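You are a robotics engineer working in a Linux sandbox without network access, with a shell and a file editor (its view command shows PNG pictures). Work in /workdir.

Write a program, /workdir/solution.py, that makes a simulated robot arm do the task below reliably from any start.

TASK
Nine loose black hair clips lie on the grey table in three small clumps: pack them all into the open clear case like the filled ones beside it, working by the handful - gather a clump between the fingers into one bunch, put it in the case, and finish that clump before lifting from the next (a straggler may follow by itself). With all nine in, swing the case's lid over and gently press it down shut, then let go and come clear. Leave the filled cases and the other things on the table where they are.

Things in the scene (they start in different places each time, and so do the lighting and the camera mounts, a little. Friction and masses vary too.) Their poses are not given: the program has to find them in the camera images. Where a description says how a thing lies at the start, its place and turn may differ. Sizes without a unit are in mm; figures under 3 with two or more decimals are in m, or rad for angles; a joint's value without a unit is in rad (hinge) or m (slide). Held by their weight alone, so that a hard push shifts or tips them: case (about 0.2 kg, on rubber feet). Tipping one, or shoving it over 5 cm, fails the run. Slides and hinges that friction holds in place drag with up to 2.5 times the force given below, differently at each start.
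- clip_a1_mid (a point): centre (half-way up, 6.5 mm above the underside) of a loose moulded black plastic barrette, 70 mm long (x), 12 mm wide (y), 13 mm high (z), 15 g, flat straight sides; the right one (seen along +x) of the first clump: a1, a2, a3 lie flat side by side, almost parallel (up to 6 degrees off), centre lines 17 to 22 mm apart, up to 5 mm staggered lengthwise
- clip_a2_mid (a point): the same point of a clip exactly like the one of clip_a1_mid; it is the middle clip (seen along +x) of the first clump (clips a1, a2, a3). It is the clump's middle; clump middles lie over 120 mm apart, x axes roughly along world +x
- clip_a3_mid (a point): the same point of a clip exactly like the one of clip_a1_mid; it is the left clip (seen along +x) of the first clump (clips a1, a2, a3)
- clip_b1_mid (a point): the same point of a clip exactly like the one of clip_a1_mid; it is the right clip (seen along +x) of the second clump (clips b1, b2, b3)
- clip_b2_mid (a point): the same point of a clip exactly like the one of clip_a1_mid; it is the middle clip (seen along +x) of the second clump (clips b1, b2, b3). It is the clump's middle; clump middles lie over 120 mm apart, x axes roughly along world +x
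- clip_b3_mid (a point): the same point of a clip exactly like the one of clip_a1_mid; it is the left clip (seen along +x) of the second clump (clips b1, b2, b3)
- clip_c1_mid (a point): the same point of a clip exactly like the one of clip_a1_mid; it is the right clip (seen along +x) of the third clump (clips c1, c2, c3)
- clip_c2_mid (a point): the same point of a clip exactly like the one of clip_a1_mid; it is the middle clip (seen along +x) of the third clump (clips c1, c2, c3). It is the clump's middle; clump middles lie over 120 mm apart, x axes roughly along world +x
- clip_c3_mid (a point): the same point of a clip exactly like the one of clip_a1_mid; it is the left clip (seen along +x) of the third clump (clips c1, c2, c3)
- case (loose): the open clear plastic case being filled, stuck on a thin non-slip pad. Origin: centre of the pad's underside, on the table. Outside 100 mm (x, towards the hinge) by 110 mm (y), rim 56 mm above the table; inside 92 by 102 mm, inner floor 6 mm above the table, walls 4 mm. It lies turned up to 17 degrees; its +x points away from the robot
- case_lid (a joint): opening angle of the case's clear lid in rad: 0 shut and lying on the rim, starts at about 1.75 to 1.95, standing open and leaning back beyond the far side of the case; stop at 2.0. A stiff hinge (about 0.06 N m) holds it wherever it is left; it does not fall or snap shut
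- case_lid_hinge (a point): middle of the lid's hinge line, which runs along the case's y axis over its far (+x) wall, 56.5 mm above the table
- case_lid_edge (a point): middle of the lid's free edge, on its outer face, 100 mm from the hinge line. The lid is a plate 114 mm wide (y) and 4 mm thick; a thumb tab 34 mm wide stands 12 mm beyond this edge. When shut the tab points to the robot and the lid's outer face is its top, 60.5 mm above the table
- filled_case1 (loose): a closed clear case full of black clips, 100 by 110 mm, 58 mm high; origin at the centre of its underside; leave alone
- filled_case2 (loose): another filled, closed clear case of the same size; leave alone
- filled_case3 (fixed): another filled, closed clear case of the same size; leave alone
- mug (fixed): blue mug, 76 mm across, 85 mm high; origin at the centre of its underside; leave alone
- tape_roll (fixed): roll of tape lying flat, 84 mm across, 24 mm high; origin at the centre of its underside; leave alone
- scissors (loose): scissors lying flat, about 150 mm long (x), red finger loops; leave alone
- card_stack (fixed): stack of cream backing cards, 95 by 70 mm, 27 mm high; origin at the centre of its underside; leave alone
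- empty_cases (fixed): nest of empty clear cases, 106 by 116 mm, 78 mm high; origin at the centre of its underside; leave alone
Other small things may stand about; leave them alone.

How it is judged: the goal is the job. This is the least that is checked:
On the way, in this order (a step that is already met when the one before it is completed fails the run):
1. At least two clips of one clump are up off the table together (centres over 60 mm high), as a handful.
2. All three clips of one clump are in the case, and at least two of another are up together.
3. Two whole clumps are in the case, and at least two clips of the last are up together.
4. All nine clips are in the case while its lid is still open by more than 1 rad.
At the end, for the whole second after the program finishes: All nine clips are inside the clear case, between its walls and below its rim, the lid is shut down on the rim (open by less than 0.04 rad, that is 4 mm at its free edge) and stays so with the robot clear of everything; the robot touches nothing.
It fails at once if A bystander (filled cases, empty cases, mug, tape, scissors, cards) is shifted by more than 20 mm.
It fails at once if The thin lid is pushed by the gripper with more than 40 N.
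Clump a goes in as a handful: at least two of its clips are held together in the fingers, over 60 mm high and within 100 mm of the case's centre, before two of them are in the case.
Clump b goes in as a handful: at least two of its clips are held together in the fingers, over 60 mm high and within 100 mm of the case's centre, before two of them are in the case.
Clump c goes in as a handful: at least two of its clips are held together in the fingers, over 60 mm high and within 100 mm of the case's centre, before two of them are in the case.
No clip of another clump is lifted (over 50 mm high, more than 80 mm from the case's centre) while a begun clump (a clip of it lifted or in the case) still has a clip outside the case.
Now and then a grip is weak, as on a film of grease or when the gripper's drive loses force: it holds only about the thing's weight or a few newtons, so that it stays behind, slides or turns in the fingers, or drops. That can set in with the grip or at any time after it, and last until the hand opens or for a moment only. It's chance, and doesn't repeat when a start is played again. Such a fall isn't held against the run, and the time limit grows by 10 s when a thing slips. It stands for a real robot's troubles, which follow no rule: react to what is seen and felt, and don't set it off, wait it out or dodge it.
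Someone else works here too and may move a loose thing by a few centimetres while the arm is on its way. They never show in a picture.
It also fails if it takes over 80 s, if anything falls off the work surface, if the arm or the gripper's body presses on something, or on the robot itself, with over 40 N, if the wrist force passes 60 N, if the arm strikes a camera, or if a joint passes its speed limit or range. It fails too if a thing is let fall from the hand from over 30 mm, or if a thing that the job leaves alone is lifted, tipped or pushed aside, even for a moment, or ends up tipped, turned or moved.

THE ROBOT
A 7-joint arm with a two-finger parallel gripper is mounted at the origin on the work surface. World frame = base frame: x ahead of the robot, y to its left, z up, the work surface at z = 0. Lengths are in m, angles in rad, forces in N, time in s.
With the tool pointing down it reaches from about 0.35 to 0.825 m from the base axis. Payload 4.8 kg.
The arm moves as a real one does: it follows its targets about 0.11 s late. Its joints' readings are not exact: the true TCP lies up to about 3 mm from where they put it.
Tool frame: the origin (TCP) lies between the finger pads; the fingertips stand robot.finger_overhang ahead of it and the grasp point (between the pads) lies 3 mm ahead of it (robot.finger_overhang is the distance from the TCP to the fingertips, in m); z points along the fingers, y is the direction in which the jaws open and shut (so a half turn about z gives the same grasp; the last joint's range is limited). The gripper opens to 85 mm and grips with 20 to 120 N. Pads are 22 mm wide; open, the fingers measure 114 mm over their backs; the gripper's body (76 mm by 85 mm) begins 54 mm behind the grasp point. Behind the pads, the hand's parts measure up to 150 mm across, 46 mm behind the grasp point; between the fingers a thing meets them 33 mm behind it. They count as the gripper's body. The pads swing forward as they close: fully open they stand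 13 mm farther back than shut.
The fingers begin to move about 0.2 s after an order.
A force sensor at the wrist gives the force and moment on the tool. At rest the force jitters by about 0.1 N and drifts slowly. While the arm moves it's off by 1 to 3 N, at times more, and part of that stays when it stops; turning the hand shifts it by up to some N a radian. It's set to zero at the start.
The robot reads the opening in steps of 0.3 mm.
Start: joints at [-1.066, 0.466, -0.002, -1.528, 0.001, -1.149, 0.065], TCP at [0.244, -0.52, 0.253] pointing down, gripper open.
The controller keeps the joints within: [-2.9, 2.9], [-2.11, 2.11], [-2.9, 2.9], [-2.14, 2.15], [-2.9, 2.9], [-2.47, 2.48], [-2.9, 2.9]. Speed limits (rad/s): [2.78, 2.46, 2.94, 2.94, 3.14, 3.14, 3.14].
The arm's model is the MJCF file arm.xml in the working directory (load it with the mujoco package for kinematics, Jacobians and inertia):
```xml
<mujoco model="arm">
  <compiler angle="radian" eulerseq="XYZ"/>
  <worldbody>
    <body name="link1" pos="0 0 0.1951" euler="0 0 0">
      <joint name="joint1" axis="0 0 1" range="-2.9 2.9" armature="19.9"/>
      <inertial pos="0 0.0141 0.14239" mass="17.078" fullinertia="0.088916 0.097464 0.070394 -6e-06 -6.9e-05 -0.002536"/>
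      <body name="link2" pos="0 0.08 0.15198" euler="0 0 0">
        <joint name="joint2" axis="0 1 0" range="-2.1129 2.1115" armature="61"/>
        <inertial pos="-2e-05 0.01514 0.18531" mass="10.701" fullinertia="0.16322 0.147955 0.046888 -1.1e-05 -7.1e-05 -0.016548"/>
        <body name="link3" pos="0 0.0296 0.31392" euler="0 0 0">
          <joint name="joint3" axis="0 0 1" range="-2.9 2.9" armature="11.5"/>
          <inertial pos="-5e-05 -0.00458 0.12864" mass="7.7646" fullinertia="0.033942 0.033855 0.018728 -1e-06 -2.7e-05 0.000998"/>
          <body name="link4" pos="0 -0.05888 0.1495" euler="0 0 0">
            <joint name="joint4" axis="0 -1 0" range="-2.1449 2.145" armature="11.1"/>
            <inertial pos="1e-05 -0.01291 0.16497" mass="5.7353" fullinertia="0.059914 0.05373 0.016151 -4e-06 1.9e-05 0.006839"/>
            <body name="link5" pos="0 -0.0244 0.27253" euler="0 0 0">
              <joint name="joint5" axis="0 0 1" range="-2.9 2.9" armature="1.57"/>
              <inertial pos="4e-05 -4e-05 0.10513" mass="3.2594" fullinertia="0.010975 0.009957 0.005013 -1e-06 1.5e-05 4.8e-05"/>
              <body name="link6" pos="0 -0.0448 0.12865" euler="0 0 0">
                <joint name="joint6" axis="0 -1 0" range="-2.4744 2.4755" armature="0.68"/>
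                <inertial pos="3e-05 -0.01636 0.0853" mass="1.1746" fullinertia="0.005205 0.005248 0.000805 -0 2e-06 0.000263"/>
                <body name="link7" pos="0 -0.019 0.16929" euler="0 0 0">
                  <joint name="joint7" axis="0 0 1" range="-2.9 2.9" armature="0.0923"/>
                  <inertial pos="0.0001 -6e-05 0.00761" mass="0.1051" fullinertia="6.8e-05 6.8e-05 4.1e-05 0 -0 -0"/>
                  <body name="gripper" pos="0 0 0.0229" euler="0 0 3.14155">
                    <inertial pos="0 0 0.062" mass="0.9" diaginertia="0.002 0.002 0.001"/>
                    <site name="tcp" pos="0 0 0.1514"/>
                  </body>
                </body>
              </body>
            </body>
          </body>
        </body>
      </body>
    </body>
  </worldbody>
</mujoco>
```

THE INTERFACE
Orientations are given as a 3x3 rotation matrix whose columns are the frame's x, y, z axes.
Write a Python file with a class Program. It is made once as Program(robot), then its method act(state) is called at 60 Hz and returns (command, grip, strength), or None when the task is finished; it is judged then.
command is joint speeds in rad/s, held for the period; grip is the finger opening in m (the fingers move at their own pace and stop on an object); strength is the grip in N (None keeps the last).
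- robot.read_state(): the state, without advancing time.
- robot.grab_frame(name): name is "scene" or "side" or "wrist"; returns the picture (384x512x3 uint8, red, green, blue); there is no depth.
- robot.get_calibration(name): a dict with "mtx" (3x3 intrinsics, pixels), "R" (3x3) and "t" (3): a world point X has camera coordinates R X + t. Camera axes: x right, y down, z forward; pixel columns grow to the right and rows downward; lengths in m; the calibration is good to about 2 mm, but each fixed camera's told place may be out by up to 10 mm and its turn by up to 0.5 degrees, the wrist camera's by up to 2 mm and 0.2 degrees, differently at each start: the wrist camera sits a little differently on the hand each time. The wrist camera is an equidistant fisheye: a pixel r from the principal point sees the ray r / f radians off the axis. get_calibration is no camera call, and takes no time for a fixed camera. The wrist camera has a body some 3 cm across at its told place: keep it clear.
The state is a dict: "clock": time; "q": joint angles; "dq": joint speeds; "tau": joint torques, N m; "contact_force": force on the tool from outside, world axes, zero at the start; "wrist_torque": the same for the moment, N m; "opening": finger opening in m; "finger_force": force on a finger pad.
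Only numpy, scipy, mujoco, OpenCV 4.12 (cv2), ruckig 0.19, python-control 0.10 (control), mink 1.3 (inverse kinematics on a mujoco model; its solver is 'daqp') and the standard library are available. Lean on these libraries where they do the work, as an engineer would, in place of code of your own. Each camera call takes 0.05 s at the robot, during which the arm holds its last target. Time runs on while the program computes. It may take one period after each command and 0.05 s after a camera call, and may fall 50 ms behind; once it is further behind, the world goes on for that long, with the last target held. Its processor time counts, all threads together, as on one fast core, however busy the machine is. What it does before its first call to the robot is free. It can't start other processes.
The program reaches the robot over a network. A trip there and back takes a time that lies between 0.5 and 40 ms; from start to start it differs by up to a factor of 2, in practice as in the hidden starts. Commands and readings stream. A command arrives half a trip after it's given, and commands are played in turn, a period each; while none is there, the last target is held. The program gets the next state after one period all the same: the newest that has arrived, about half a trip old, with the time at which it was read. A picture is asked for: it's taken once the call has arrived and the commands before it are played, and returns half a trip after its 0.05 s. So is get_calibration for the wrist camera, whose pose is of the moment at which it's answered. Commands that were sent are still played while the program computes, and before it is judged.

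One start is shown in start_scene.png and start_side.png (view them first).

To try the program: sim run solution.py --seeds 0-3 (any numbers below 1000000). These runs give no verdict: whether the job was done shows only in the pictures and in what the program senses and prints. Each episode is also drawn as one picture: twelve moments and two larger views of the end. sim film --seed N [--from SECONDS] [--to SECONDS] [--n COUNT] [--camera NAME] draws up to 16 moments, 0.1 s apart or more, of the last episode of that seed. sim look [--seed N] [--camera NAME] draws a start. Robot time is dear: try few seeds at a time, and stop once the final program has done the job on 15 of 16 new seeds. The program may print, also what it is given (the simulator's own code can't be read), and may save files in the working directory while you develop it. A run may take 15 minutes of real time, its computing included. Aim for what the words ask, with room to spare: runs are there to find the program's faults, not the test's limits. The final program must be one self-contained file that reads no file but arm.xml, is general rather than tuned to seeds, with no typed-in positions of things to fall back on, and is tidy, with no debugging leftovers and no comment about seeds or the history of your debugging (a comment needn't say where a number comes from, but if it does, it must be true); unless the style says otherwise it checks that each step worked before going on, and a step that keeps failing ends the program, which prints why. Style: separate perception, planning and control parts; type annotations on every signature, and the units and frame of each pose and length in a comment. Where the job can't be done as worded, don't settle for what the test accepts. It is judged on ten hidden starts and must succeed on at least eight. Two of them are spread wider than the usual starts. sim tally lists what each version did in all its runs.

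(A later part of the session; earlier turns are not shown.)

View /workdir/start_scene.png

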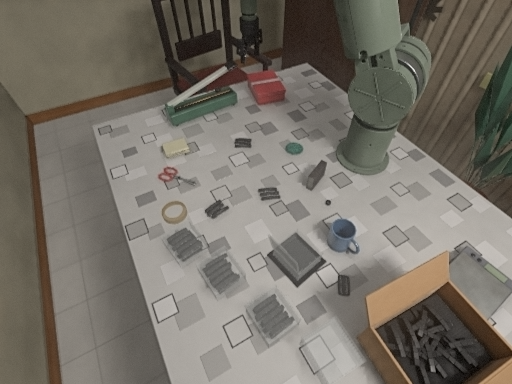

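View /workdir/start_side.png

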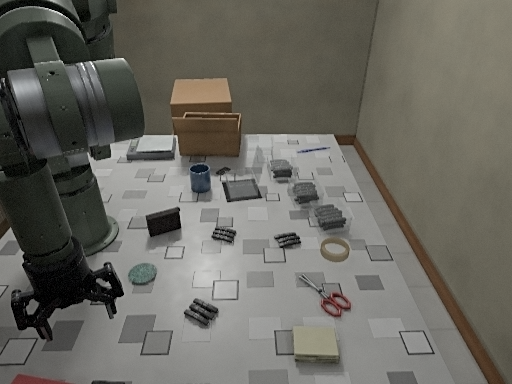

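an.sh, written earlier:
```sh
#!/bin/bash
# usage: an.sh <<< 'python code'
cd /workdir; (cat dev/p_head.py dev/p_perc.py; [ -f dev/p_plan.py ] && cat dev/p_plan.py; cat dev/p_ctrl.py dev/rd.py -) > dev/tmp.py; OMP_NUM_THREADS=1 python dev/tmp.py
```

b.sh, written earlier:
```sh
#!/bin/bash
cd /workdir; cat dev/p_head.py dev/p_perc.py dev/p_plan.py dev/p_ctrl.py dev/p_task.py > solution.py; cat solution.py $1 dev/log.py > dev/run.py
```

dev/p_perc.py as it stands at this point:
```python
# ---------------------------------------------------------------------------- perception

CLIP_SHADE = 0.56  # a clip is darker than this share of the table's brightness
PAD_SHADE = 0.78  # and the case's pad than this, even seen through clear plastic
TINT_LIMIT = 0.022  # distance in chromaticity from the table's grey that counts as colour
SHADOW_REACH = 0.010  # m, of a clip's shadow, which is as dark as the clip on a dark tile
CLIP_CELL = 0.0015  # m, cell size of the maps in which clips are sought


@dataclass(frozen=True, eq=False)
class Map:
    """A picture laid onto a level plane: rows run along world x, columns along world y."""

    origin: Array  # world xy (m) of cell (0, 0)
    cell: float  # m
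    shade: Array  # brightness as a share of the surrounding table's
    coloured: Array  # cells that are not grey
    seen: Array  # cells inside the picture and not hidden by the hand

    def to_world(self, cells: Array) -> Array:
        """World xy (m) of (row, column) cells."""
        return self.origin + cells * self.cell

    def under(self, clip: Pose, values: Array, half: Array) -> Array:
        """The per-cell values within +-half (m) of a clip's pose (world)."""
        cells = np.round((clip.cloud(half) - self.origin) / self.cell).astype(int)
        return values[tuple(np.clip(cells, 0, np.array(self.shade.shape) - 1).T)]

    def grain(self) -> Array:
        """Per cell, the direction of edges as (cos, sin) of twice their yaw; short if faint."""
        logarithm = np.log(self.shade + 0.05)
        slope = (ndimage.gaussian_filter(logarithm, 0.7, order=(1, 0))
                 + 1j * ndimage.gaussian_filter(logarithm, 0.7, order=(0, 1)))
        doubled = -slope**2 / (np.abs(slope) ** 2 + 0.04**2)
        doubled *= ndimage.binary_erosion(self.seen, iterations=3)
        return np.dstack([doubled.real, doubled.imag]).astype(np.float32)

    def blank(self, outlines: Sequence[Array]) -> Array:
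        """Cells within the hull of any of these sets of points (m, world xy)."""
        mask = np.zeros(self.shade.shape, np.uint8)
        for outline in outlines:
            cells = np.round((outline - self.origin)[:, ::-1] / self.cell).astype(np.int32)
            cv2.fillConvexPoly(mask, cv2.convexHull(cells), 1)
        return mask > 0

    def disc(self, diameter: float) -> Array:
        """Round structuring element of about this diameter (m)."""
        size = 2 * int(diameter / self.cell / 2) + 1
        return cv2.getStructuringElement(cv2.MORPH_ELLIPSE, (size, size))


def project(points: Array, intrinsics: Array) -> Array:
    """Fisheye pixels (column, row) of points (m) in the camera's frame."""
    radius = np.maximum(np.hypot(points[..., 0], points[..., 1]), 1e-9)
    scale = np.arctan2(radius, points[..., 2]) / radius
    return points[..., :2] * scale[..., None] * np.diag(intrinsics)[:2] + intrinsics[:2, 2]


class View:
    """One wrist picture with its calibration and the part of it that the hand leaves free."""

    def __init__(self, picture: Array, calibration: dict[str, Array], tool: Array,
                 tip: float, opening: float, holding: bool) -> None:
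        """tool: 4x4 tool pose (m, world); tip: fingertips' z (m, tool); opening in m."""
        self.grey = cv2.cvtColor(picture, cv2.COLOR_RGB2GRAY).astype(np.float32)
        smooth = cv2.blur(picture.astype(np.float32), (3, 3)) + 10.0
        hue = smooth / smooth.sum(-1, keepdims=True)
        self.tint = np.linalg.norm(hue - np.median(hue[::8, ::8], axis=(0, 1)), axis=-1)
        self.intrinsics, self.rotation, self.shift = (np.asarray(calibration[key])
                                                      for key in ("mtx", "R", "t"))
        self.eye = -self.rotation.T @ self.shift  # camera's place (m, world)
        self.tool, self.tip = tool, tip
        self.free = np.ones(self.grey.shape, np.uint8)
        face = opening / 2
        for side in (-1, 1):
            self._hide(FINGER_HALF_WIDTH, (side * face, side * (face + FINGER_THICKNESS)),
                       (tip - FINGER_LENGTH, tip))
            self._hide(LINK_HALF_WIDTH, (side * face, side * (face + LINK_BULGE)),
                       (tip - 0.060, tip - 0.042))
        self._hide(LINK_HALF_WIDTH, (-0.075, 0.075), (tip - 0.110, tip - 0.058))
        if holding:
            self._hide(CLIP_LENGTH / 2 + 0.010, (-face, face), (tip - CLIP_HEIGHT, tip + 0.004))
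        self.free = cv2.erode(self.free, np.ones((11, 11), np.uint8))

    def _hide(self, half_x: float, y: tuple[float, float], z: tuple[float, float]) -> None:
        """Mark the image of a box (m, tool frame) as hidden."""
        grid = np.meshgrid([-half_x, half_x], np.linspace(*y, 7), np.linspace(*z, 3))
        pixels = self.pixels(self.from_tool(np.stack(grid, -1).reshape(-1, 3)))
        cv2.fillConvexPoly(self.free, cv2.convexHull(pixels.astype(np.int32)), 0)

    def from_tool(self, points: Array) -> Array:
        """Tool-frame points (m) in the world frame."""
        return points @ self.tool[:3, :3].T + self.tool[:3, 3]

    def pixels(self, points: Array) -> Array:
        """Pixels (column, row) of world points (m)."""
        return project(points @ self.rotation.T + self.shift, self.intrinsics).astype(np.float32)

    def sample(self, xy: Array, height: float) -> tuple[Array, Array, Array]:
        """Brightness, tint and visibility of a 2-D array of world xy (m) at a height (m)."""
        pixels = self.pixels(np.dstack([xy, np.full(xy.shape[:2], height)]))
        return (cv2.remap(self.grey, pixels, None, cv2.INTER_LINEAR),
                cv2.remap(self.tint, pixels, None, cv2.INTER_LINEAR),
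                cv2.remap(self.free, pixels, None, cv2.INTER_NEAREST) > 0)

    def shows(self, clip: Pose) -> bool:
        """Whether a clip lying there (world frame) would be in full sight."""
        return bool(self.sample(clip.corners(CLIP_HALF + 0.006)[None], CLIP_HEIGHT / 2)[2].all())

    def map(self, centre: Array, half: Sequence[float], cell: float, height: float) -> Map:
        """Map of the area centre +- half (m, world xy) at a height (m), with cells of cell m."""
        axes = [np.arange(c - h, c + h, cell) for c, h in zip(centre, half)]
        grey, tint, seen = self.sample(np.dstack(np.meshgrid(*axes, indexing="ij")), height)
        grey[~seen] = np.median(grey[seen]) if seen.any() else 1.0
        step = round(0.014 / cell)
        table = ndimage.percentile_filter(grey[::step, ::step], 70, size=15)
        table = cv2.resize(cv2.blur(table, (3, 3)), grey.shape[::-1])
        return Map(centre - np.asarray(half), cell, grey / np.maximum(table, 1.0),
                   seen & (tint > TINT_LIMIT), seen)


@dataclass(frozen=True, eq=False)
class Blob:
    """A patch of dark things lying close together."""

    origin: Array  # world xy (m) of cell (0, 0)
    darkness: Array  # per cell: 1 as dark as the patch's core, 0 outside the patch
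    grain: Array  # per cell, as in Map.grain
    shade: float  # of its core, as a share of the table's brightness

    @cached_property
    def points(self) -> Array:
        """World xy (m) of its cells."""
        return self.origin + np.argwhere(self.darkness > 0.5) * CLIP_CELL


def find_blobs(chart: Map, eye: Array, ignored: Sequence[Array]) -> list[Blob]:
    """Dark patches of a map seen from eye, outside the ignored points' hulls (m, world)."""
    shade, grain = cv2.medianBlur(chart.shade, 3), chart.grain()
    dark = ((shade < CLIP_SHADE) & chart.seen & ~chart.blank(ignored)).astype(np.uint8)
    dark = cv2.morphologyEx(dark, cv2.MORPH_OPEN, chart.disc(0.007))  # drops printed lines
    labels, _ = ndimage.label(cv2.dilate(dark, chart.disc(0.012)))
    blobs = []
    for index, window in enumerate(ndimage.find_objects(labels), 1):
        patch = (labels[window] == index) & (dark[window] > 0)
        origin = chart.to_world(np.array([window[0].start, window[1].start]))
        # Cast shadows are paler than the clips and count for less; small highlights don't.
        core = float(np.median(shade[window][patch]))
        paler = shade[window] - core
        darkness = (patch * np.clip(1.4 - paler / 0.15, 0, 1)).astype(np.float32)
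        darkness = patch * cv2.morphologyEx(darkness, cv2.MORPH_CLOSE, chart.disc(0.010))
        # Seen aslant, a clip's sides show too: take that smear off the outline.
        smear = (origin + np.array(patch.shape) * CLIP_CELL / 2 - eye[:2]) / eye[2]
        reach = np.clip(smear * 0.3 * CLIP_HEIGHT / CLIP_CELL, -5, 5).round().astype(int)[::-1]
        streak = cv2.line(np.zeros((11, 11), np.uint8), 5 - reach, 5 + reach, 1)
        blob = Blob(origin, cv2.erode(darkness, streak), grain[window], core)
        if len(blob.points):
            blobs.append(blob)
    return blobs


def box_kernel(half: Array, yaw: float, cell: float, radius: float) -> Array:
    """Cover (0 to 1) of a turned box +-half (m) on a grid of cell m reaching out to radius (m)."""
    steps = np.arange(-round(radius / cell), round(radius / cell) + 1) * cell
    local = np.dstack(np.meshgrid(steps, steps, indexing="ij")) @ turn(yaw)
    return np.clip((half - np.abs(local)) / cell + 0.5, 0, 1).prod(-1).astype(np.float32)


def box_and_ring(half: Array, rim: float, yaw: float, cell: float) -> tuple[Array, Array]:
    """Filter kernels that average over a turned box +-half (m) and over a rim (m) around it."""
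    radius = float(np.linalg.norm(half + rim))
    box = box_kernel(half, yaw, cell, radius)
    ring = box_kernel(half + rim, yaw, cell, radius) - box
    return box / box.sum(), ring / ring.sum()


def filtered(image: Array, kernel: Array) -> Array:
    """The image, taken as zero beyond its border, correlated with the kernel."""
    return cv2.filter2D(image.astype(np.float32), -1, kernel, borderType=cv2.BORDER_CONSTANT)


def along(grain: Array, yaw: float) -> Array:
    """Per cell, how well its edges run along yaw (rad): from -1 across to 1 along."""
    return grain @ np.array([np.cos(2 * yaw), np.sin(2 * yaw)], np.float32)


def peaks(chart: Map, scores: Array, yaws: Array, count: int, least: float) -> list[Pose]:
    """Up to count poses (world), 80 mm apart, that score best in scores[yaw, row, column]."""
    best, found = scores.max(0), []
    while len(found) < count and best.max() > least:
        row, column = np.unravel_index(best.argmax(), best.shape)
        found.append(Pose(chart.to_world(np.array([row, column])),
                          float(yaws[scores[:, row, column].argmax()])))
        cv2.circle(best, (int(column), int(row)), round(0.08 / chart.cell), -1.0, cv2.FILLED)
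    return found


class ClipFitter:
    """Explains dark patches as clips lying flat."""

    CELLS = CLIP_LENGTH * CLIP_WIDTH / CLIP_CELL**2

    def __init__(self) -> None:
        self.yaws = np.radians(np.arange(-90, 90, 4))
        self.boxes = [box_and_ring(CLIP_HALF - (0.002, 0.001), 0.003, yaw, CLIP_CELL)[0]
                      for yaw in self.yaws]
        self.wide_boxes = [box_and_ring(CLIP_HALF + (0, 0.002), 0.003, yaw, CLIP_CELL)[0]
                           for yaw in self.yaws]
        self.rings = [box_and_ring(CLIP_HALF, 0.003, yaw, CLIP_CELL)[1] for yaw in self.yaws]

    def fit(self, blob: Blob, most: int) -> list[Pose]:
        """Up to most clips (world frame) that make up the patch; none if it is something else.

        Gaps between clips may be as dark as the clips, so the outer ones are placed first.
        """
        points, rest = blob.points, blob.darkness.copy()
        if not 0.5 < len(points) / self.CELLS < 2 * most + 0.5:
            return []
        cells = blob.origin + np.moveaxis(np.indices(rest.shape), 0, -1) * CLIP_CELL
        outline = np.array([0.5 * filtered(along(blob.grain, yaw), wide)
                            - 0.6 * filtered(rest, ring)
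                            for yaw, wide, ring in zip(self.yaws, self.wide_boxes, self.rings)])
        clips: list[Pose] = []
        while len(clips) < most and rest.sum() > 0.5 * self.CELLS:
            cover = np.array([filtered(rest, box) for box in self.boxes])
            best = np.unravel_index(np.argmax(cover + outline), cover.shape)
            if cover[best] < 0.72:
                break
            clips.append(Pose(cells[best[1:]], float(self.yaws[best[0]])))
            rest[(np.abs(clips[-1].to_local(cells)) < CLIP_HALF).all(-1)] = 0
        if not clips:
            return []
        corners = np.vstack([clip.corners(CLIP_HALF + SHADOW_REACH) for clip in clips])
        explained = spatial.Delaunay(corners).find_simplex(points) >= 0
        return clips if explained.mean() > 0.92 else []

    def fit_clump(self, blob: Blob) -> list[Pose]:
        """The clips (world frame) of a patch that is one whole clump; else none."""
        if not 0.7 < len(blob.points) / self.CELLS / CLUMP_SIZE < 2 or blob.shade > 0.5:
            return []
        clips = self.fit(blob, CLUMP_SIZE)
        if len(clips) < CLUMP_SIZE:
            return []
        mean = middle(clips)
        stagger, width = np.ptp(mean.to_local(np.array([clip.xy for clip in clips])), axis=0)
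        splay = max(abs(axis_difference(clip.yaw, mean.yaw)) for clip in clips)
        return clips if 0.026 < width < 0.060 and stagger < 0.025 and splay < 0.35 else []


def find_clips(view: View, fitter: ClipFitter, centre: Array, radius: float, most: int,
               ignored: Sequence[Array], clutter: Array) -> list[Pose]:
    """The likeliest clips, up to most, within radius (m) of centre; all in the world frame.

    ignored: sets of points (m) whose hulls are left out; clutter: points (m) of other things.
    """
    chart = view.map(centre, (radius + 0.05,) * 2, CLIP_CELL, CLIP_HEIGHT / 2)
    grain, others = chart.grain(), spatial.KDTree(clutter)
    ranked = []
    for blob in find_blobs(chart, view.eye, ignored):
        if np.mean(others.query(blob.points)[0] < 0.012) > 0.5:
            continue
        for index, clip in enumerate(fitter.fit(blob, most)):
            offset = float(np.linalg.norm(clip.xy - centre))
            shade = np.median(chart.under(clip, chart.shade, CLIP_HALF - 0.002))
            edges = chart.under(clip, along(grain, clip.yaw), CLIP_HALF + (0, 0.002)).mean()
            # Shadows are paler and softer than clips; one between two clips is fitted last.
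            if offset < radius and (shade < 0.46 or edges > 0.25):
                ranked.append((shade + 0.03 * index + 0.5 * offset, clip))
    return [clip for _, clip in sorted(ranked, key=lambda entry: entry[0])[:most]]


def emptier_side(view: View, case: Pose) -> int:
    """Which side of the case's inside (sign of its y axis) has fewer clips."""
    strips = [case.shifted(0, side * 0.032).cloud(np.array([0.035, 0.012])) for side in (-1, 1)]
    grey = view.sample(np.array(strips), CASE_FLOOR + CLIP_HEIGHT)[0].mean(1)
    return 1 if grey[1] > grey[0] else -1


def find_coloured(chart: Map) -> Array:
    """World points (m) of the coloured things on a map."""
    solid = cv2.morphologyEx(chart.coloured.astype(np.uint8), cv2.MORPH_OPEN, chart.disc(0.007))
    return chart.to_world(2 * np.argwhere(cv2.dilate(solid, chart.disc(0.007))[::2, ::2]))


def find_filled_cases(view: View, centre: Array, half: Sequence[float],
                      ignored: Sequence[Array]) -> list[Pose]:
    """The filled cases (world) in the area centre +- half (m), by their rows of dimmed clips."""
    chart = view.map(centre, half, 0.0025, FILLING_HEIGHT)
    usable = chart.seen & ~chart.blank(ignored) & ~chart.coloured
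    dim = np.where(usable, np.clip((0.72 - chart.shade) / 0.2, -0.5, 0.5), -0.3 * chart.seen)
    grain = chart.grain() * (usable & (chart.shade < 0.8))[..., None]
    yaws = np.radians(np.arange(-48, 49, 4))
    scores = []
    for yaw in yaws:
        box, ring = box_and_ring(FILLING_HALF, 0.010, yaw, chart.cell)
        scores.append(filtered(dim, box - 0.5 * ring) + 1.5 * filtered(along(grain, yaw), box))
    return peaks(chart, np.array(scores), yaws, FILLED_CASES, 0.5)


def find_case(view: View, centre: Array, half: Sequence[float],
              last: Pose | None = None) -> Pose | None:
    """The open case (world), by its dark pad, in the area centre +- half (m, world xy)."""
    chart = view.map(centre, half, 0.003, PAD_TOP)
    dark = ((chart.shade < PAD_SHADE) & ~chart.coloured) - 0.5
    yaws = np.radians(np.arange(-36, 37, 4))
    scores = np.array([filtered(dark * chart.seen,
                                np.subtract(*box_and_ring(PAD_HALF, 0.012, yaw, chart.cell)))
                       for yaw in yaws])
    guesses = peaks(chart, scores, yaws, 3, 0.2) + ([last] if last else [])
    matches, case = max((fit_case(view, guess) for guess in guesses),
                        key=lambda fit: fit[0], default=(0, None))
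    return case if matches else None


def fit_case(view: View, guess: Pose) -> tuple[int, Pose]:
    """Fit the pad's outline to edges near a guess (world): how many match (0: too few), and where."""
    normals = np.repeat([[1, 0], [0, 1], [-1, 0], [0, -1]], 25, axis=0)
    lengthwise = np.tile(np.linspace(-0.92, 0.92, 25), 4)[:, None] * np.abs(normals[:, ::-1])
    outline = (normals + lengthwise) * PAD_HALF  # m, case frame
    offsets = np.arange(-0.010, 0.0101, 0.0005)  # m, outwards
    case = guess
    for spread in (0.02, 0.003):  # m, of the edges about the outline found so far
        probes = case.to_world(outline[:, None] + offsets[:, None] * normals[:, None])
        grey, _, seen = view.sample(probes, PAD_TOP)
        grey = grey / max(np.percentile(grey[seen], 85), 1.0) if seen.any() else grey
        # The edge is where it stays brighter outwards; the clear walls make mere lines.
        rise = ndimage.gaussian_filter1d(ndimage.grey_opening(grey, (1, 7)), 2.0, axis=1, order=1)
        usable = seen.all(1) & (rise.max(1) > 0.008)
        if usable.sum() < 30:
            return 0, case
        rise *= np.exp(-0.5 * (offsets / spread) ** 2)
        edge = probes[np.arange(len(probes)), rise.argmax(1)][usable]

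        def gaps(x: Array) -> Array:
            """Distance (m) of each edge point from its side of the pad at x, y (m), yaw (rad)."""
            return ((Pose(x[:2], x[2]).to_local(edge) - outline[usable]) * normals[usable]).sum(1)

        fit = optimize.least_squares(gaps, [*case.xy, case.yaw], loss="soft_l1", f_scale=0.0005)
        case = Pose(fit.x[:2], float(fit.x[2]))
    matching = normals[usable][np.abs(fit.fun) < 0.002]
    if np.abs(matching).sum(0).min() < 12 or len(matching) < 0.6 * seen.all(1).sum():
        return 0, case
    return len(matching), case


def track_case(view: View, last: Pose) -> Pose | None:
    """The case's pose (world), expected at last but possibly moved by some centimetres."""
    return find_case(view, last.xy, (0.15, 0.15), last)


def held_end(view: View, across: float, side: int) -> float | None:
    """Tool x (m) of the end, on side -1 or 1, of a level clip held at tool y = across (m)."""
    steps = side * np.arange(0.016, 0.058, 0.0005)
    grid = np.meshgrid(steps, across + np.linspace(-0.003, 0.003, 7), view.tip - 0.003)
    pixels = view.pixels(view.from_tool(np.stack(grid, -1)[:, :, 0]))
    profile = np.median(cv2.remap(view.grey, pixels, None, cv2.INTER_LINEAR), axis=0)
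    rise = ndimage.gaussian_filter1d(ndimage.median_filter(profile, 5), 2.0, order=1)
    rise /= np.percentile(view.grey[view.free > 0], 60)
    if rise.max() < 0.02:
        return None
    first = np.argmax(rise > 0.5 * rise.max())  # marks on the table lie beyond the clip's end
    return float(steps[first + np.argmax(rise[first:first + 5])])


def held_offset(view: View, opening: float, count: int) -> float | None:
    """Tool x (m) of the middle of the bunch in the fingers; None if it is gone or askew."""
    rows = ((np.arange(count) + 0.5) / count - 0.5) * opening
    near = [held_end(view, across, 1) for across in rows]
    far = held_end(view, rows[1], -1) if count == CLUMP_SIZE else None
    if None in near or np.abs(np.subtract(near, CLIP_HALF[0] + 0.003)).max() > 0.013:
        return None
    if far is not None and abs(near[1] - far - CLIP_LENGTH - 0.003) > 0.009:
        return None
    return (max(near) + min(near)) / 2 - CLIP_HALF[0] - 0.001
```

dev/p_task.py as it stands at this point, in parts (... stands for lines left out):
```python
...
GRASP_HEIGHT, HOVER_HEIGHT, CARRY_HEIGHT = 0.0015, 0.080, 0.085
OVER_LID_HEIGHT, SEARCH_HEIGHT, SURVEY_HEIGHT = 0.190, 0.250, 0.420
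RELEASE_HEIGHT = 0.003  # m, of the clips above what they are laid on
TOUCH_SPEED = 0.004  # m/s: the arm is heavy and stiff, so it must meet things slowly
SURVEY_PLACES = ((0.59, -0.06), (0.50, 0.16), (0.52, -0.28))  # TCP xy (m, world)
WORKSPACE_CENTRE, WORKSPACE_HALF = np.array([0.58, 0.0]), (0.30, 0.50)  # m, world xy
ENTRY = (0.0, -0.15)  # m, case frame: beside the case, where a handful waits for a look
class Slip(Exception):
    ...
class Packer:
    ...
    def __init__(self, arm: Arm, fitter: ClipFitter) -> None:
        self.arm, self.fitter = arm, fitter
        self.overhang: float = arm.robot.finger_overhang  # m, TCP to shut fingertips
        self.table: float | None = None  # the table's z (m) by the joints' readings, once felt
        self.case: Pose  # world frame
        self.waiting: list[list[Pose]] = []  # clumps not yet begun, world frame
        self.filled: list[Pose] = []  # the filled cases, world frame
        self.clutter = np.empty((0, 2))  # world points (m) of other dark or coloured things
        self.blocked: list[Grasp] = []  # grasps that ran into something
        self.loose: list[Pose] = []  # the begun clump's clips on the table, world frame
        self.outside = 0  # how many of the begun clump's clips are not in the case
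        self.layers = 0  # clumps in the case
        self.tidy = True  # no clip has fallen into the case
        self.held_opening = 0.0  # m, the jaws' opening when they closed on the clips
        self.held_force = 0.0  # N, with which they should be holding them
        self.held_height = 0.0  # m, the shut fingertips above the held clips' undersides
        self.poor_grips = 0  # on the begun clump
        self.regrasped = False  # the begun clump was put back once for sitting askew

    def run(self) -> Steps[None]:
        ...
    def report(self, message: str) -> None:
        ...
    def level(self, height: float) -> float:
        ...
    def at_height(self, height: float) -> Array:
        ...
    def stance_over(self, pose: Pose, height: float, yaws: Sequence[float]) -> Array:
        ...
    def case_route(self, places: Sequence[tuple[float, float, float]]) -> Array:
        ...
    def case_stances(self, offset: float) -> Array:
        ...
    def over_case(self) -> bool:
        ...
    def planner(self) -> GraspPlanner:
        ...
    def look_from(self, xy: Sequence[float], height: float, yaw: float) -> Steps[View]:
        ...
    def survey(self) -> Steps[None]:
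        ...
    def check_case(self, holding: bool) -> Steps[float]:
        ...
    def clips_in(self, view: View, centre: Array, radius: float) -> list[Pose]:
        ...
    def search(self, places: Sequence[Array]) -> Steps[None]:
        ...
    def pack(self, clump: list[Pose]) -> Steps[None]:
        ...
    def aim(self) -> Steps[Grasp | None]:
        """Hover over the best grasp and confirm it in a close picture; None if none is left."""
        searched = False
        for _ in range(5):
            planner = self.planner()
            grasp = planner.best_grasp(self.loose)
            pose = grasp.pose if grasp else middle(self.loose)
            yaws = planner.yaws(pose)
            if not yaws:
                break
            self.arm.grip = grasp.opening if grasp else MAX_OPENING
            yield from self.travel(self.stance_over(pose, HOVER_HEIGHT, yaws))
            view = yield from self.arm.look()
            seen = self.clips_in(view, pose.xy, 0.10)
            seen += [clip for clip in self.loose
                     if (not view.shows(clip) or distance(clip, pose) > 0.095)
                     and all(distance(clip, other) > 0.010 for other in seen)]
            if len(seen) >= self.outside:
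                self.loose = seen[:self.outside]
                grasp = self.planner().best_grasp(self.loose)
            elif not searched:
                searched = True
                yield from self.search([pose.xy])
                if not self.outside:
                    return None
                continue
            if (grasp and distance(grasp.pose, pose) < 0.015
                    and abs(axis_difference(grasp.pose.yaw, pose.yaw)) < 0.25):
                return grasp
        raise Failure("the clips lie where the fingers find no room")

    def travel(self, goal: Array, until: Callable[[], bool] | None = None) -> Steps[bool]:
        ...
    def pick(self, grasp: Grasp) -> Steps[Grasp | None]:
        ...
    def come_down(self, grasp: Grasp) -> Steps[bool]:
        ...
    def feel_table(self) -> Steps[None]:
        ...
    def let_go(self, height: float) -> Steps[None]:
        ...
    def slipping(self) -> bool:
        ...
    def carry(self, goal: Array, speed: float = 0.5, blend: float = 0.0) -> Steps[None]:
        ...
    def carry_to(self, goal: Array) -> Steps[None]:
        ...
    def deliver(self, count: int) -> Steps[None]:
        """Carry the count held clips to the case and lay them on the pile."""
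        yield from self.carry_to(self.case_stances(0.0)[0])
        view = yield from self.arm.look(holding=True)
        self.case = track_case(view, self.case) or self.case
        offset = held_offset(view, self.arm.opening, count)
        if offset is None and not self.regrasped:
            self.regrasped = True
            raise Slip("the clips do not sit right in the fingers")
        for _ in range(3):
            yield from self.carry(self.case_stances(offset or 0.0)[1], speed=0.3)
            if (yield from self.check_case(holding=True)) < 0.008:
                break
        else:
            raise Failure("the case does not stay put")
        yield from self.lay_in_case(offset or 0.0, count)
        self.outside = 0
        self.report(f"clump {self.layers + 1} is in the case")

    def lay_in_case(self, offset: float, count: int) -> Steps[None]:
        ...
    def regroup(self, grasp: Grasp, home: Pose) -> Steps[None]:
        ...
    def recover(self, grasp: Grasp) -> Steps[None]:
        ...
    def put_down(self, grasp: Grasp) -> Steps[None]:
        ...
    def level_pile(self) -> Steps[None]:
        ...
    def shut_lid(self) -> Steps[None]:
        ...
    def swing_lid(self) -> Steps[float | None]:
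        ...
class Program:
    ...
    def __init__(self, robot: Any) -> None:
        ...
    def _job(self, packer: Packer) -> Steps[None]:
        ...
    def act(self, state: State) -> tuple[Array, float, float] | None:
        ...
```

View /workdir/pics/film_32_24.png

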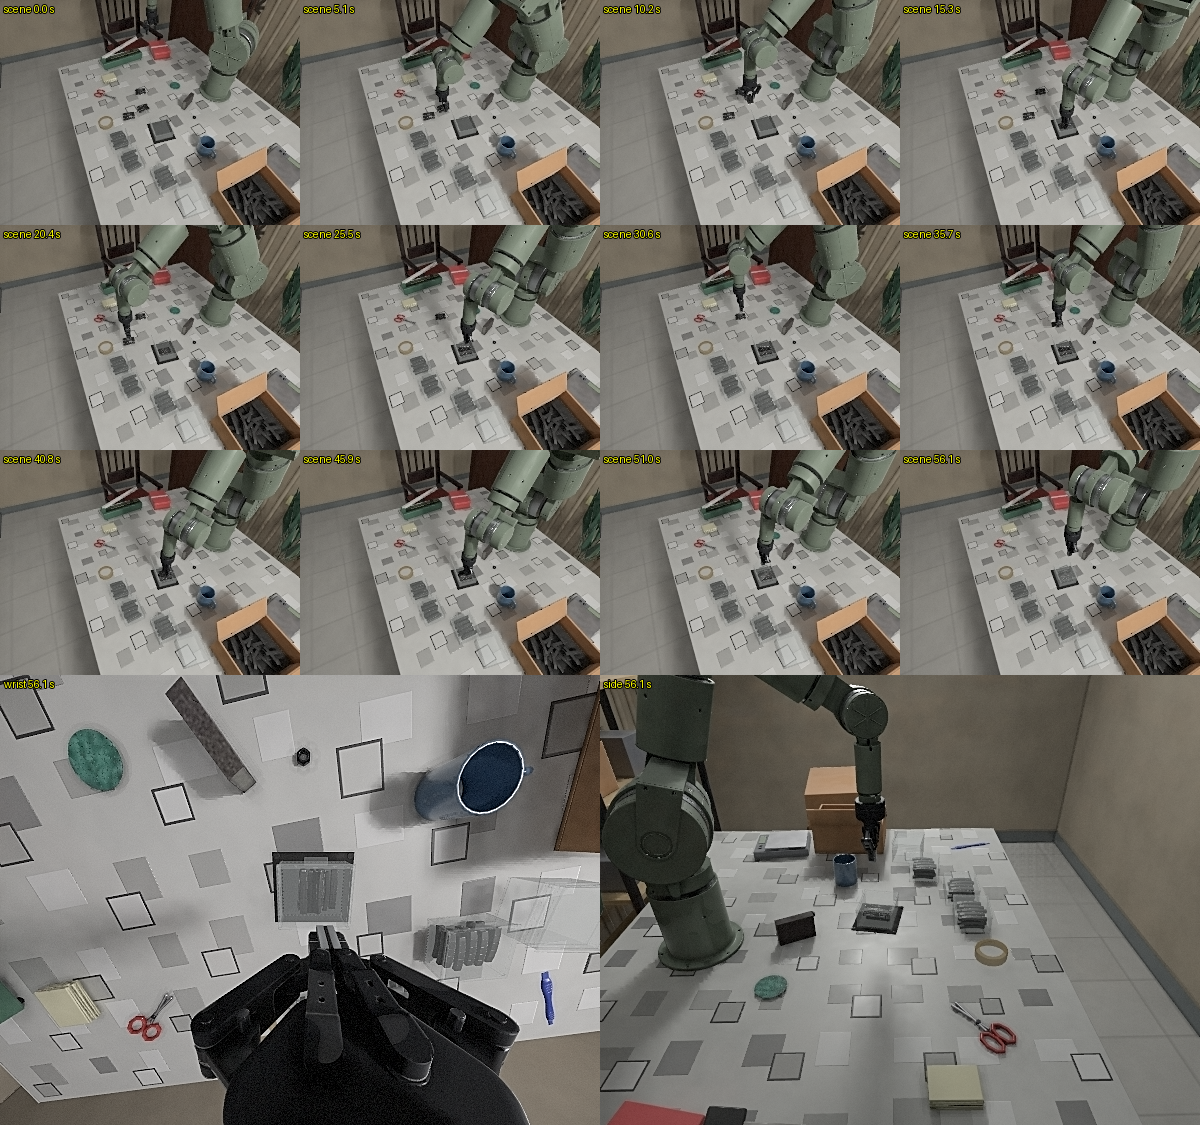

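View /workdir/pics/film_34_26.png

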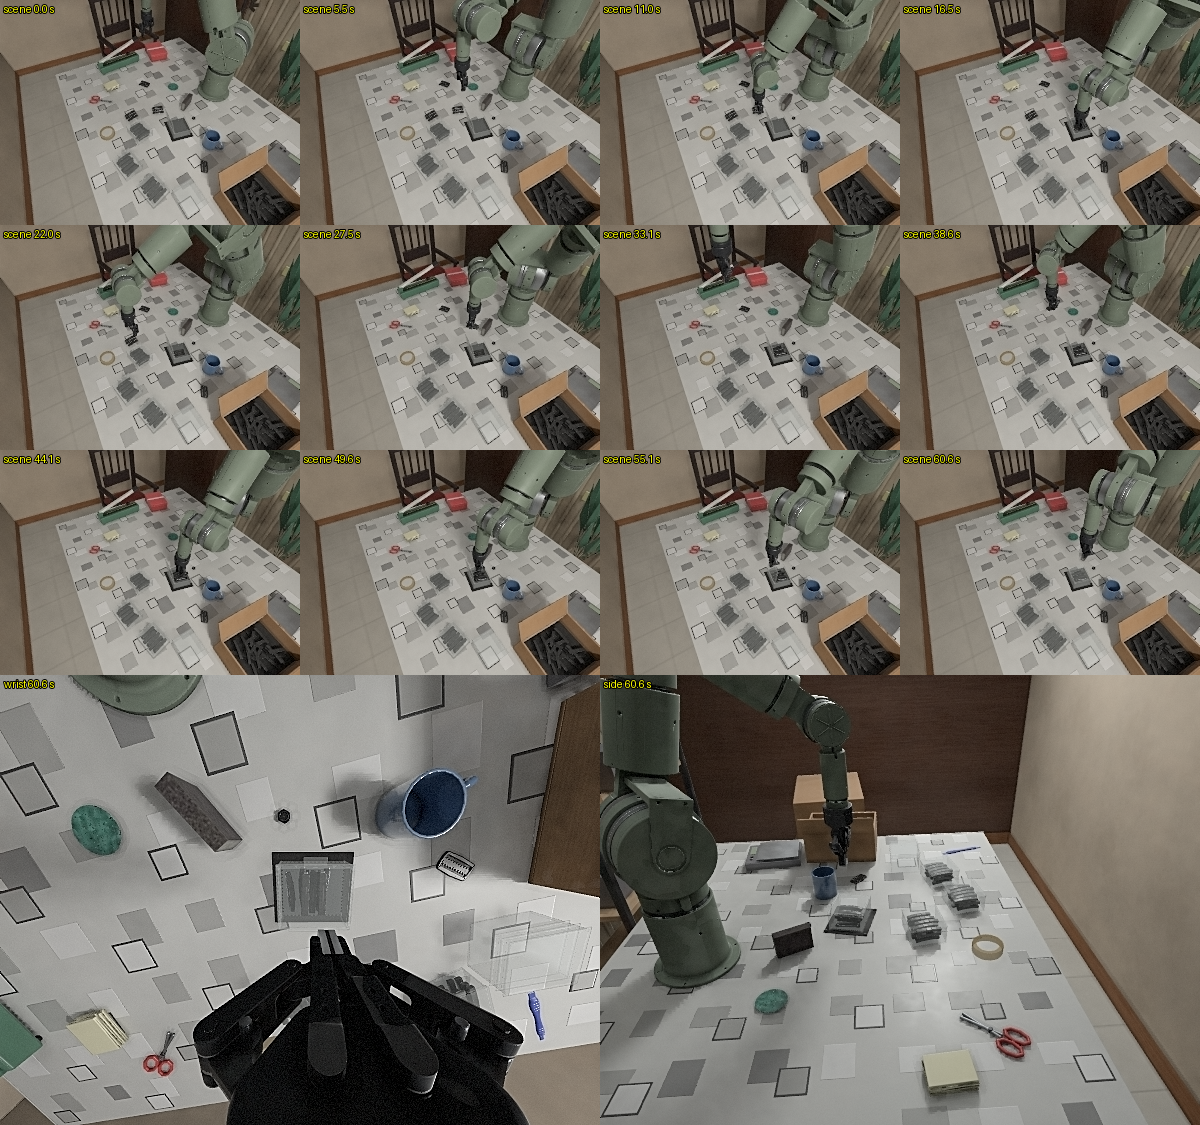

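```bash
cd /workdir && cat dev/an.sh dev/log.py; cat dev/an*.py 2>/dev/null | head -90; ls -t data | head -20
```

```text
#!/bin/bash
# usage: an.sh <<< 'python code'
cd /workdir; (cat dev/p_head.py dev/p_perc.py; [ -f dev/p_plan.py ] && cat dev/p_plan.py; cat dev/p_ctrl.py dev/rd.py -) > dev/tmp.py; OMP_NUM_THREADS=1 python dev/tmp.py


import pickle as _pk
_Base = Program
class _Rec:
    def __init__(s, r, o): s._r=r; s._o=o; s.finger_overhang=r.finger_overhang; s.im=None
    def read_state(s): return s._r.read_state()
    def grab_frame(s,n):
        s.im=s._r.grab_frame(n); return s.im
    def get_calibration(s,n):
        c=s._r.get_calibration(n)
        s._o.put(('shot',dict(name=n,im=s.im,cal=c,st=s._o.last)))
        return c
class Program(_Base):
    def __init__(s, robot):
        path='data/log_%.4f.pkl'%robot.get_calibration('scene')['t'][0]; print(path)
        s.file=open(path,'wb'); s.last=None
        super().__init__(_Rec(robot,s))
    def put(s,x): _pk.dump(x,s.file); s.file.flush()
    def act(s, st):
        s.last=st
        out=super().act(st)
        s.put(('tick',(st,s.arm.target.copy(),s.arm.stance,s.arm.grip)))
        if out is None: s.arm.robot.grab_frame('wrist'); s.arm.robot.get_calibration('wrist')
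        return out
log_0.4459.pkl
log_0.4352.pkl
log_0.4585.pkl
log_0.4215.pkl
log_0.4504.pkl
log_0.4439.pkl
log_0.4308.pkl
log_0.4150.pkl
log_0.4266.pkl
log_0.4298.pkl
log_0.4518.pkl
log_0.4398.pkl
log_0.4587.pkl
log_0.4659.pkl
log_0.4059.pkl
log_0.4286.pkl
log_0.4637.pkl
log_0.4524.pkl
log_0.4724.pkl
log_0.4296.pkl
```

```bash
cd /workdir && cat dev/rd.py && python - <<'E'
exec(open('dev/ed.py').read())
p='dev/p_perc.py'; s=open(p).read()
s=sub(s,'''def find_coloured(''','''def pile_shade(view: View, case: Pose, height: float) -> float:
    """Brightness, as a share of the table's, in the middle of the case (world) at a height (m)."""
    grey, _, seen = view.sample(case.cloud(np.array([0.030, 0.015]))[None], height)
    return float(np.median(grey[seen]) / view.table_grey) if seen.any() else 1.0


def find_coloured(''')
s=sub(s,'''        self.free = cv2.erode(self.free, np.ones((11, 11), np.uint8))
''','''        self.free = cv2.erode(self.free, np.ones((11, 11), np.uint8))
        self.table_grey = float(np.percentile(self.grey[::4, ::4][self.free[::4, ::4] > 0], 60))
''')
s=sub(s,"rise /= np.percentile(view.grey[view.free > 0], 60)","rise /= view.table_grey")
s=sub(s,'''    """Fit the pad's outline to edges near a guess (world): how many match (0: too few), and where."""''','''    """Fit the pad's outline near a guess (world): how many edges match (0: too few), and where."""''')
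s=sub(s,"spatial.KDTree(clutter)","spatial.KDTree(clutter)")
open(p,'w').write(s)
p='dev/p_task.py'; s=open(p).read()
s=sub(s,'''        self.outside = 0
        self.report(f"clump {self.layers + 1} is in the case")''','''        view = yield from self.arm.look()
        print("PILE", pile_shade(view, self.case, CASE_FLOOR + (self.layers + 1) * CLIP_HEIGHT))
        self.outside = 0
        self.report(f"clump {self.layers + 1} is in the case")''')
open(p,'w').write(s)
E
python -c "
from scipy import spatial; import numpy as np
print(spatial.KDTree(np.empty((0,2))).query(np.zeros((2,2))))"
dev/b.sh; sim run dev/run.py --seeds 27-28
```

```text
import pickle,sys,glob,os,time
np.set_printoptions(precision=4,suppress=True,linewidth=170)
KIN=Kinematics()
def load(key=None):
    f=open(f'data/log_{key}.pkl' if key else max(glob.glob('data/log_*'),key=os.path.getmtime),'rb'); S=[];T=[]
    try:
        while True:
            k,x=pickle.load(f); (S if k=='shot' else T).append(x)
    except Exception: pass
    return S,T
def mkview(l,holding=None):
    o=l['st']['opening']
    return View(l['im'],l['cal'],KIN.tool(l['st']['q']),.022-pad_setback(o),o,l['st']['finger_force']>2 and o>.005 if holding is None else holding)
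def sheet(ims,n,path='pics/v0.png'):
    ims=list(ims)
    while len(ims)%n: ims.append(ims[0]*0)
    cv2.imwrite(path,np.vstack([np.hstack(ims[i:i+n]) for i in range(0,len(ims),n)]))
def trace(T,t0,t1,step=1):
    for st,q,x,g in T[::step]:
        if t0<=st['clock']<=t1:
            p=KIN.tool(st['q'])[:3,3]
            print('%.3f'%st['clock'],'cmd',(x[:3]*1e3).round(1),'err',((p-x[:3])*1e3).round(1),'F',st['contact_force'].round(1),'o %.1f g %.1f ff %.1f dq %.3f'%(st['opening']*1e3,g*1e3,st['finger_force'],abs(st['dq']).max()))
def plot(panels,W=1500,H=200):
    out=[]; cols=[(255,0,0),(0,0,255),(0,160,0),(0,140,200),(200,0,200)]
    for name,t,ys in panels:
        im=np.full((H,W,3),255,np.uint8); lo=min(y.min() for y in ys); hi=max(y.max() for y in ys)+1e-9
        f=lambda y:(H-5-(y-lo)/(hi-lo)*(H-10)); g=lambda x:(x-t[0])/(t[-1]-t[0])*W
        cv2.line(im,(0,int(f(0))),(W,int(f(0))),(180,)*3)
        for k in range(int(t[0])+1,int(t[-1])+1): cv2.line(im,(int(g(k)),0),(int(g(k)),H),(225,)*3); cv2.putText(im,str(k),(int(g(k)),H-3),0,.35,(0,0,0))
        for y,c in zip(ys,cols): cv2.polylines(im,[np.c_[g(t),f(y)].astype(np.int32)],False,c,1,cv2.LINE_AA)
        cv2.putText(im,'%s %.4f..%.4f'%(name,lo,hi),(3,14),0,.5,(0,0,0)); im[-1]=0; out.append(im)
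    cv2.imwrite('pics/v1.png',np.vstack(out))
FIT=ClipFitter()
def overlay(l,centre=None,half=(.32,.52),most=3,sc=1.25,clump=False):
    v=mkview(l); centre=np.array([.58,0]) if centre is None else centre
    c=find_case(v,np.array([.55,0]),(.3,.5))
    im=cv2.resize(cv2.add(l['im'][...,::-1].copy(),(v.free==0)[...,None]*np.array([0,0,25],np.uint8)),None,fx=sc,fy=sc,interpolation=cv2.INTER_CUBIC)
    px=lambda P,z:((v.pixels(np.c_[P,[z]*len(P)])+.5)*sc*8-4).astype(np.int32)
    ig=[c.corners(PAD_HALF+.003)] if c else []; ch=v.map(centre,half,CLIP_CELL,CLIP_HEIGHT/2)
    for p in px(find_coloured(ch)[::3],.0065)//8: im[min(p[1],im.shape[0]-1),min(p[0],im.shape[1]-1)]=(255,0,255)
    for b in find_blobs(ch,v.eye,ig[:1]):
        K=FIT.fit_clump(b) if clump else FIT.fit(b,most)
        for k in K: cv2.polylines(im,[px(k.corners(CLIP_HALF),.0065)],True,(0,255,0),1,cv2.LINE_AA,3)
        if K: ig.append(np.vstack([k.corners(CLIP_HALF+.01) for k in K])); cv2.putText(im,'%.2f'%b.shade,px(b.points.mean(0)[None],.0065)[0]//8+(22,0),0,.4,(0,255,0))
        if not K: cv2.circle(im,px(b.points.mean(0)[None],.0065)[0],24,(0,0,255),-1,shift=3)
    if clump:
        for f in find_filled_cases(v,centre,half,ig): cv2.polylines(im,[px(f.corners(CASE_HALF),.058)],True,(255,255,0),1,cv2.LINE_AA,3)
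    if c: cv2.polylines(im,[px(c.corners(PAD_HALF),.002)],True,(0,255,255),1,cv2.LINE_AA,3)
    cv2.putText(im,'%.1f'%l['st']['clock'],(5,20),0,.6,(0,255,255))
    return im
def fpeaks(T,thr=6):
    F=np.array([np.linalg.norm(x[0]['contact_force']) for x in T]); lab,n=ndimage.label(F>thr)
    return [(round(T[np.argmax(F*(lab==i))][0]['clock'],1),int(F[lab==i].max())) for i in range(1,n+1)]
def recent(n): return [os.path.basename(f)[4:-4] for f in sorted(glob.glob('data/log_*'),key=os.path.getmtime)[-n:]]
(array([inf, inf]), array([0, 0]))
seed 27: ran (53.08 s, 1.86 s of it while the program computed)
  peaks (forces smoothed over 0.04 s; joint_speed as a share of its limit): {'wrist_N': 36.19, 'joint_speed': 0.79}; upsets: ['case was moved 32 mm at 3.5 s']
  printed:
    data/log_0.4381.pkl
      1.6 s: case at [0.498 0.173], clumps at [ 0.624 -0.048], [0.447 0.043], [ 0.594 -0.154]
      9.0 s: the table is felt at z = 1.3 mm
    PILE 0.3887624144554138
     19.6 s: clump 1 is in the case
    PILE 0.3927462697029114
     31.7 s: clump 2 is in the case
    PILE 0.39921873807907104
     44.3 s: clump 3 is in the case
     51.5 s: the lid came to rest 0.6 mm above its shut height
     51.7 s: all clips are packed and the lid is shut
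seed 28: stopped at 44.93 s: the arm or the gripper's body pressed on something with over 40 N (gripper body on case_lid_c1) (44.93 s, 1.95 s of it while the program computed)
  peaks (forces smoothed over 0.04 s; joint_speed as a share of its limit): {'wrist_N': 49.99, 'joint_speed': 0.78}
  printed:
    data/log_0.4115.pkl
      1.6 s: case at [0.453 0.188], clumps at [0.519 0.015], [ 0.666 -0.101], [ 0.465 -0.117]
      7.4 s: the table is felt at z = 1.6 mm
    PILE 0.4355185627937317
     17.1 s: clump 1 is in the case
    PILE 0.42082226276397705
     29.5 s: clump 2 is in the case
    PILE 0.40922123193740845
     41.1 s: clump 3 is in the case
seed 27 drawn, picture: /workdir/pics/film_36_27.png
seed 28 drawn, picture: /workdir/pics/film_36_28.png
2 run
```

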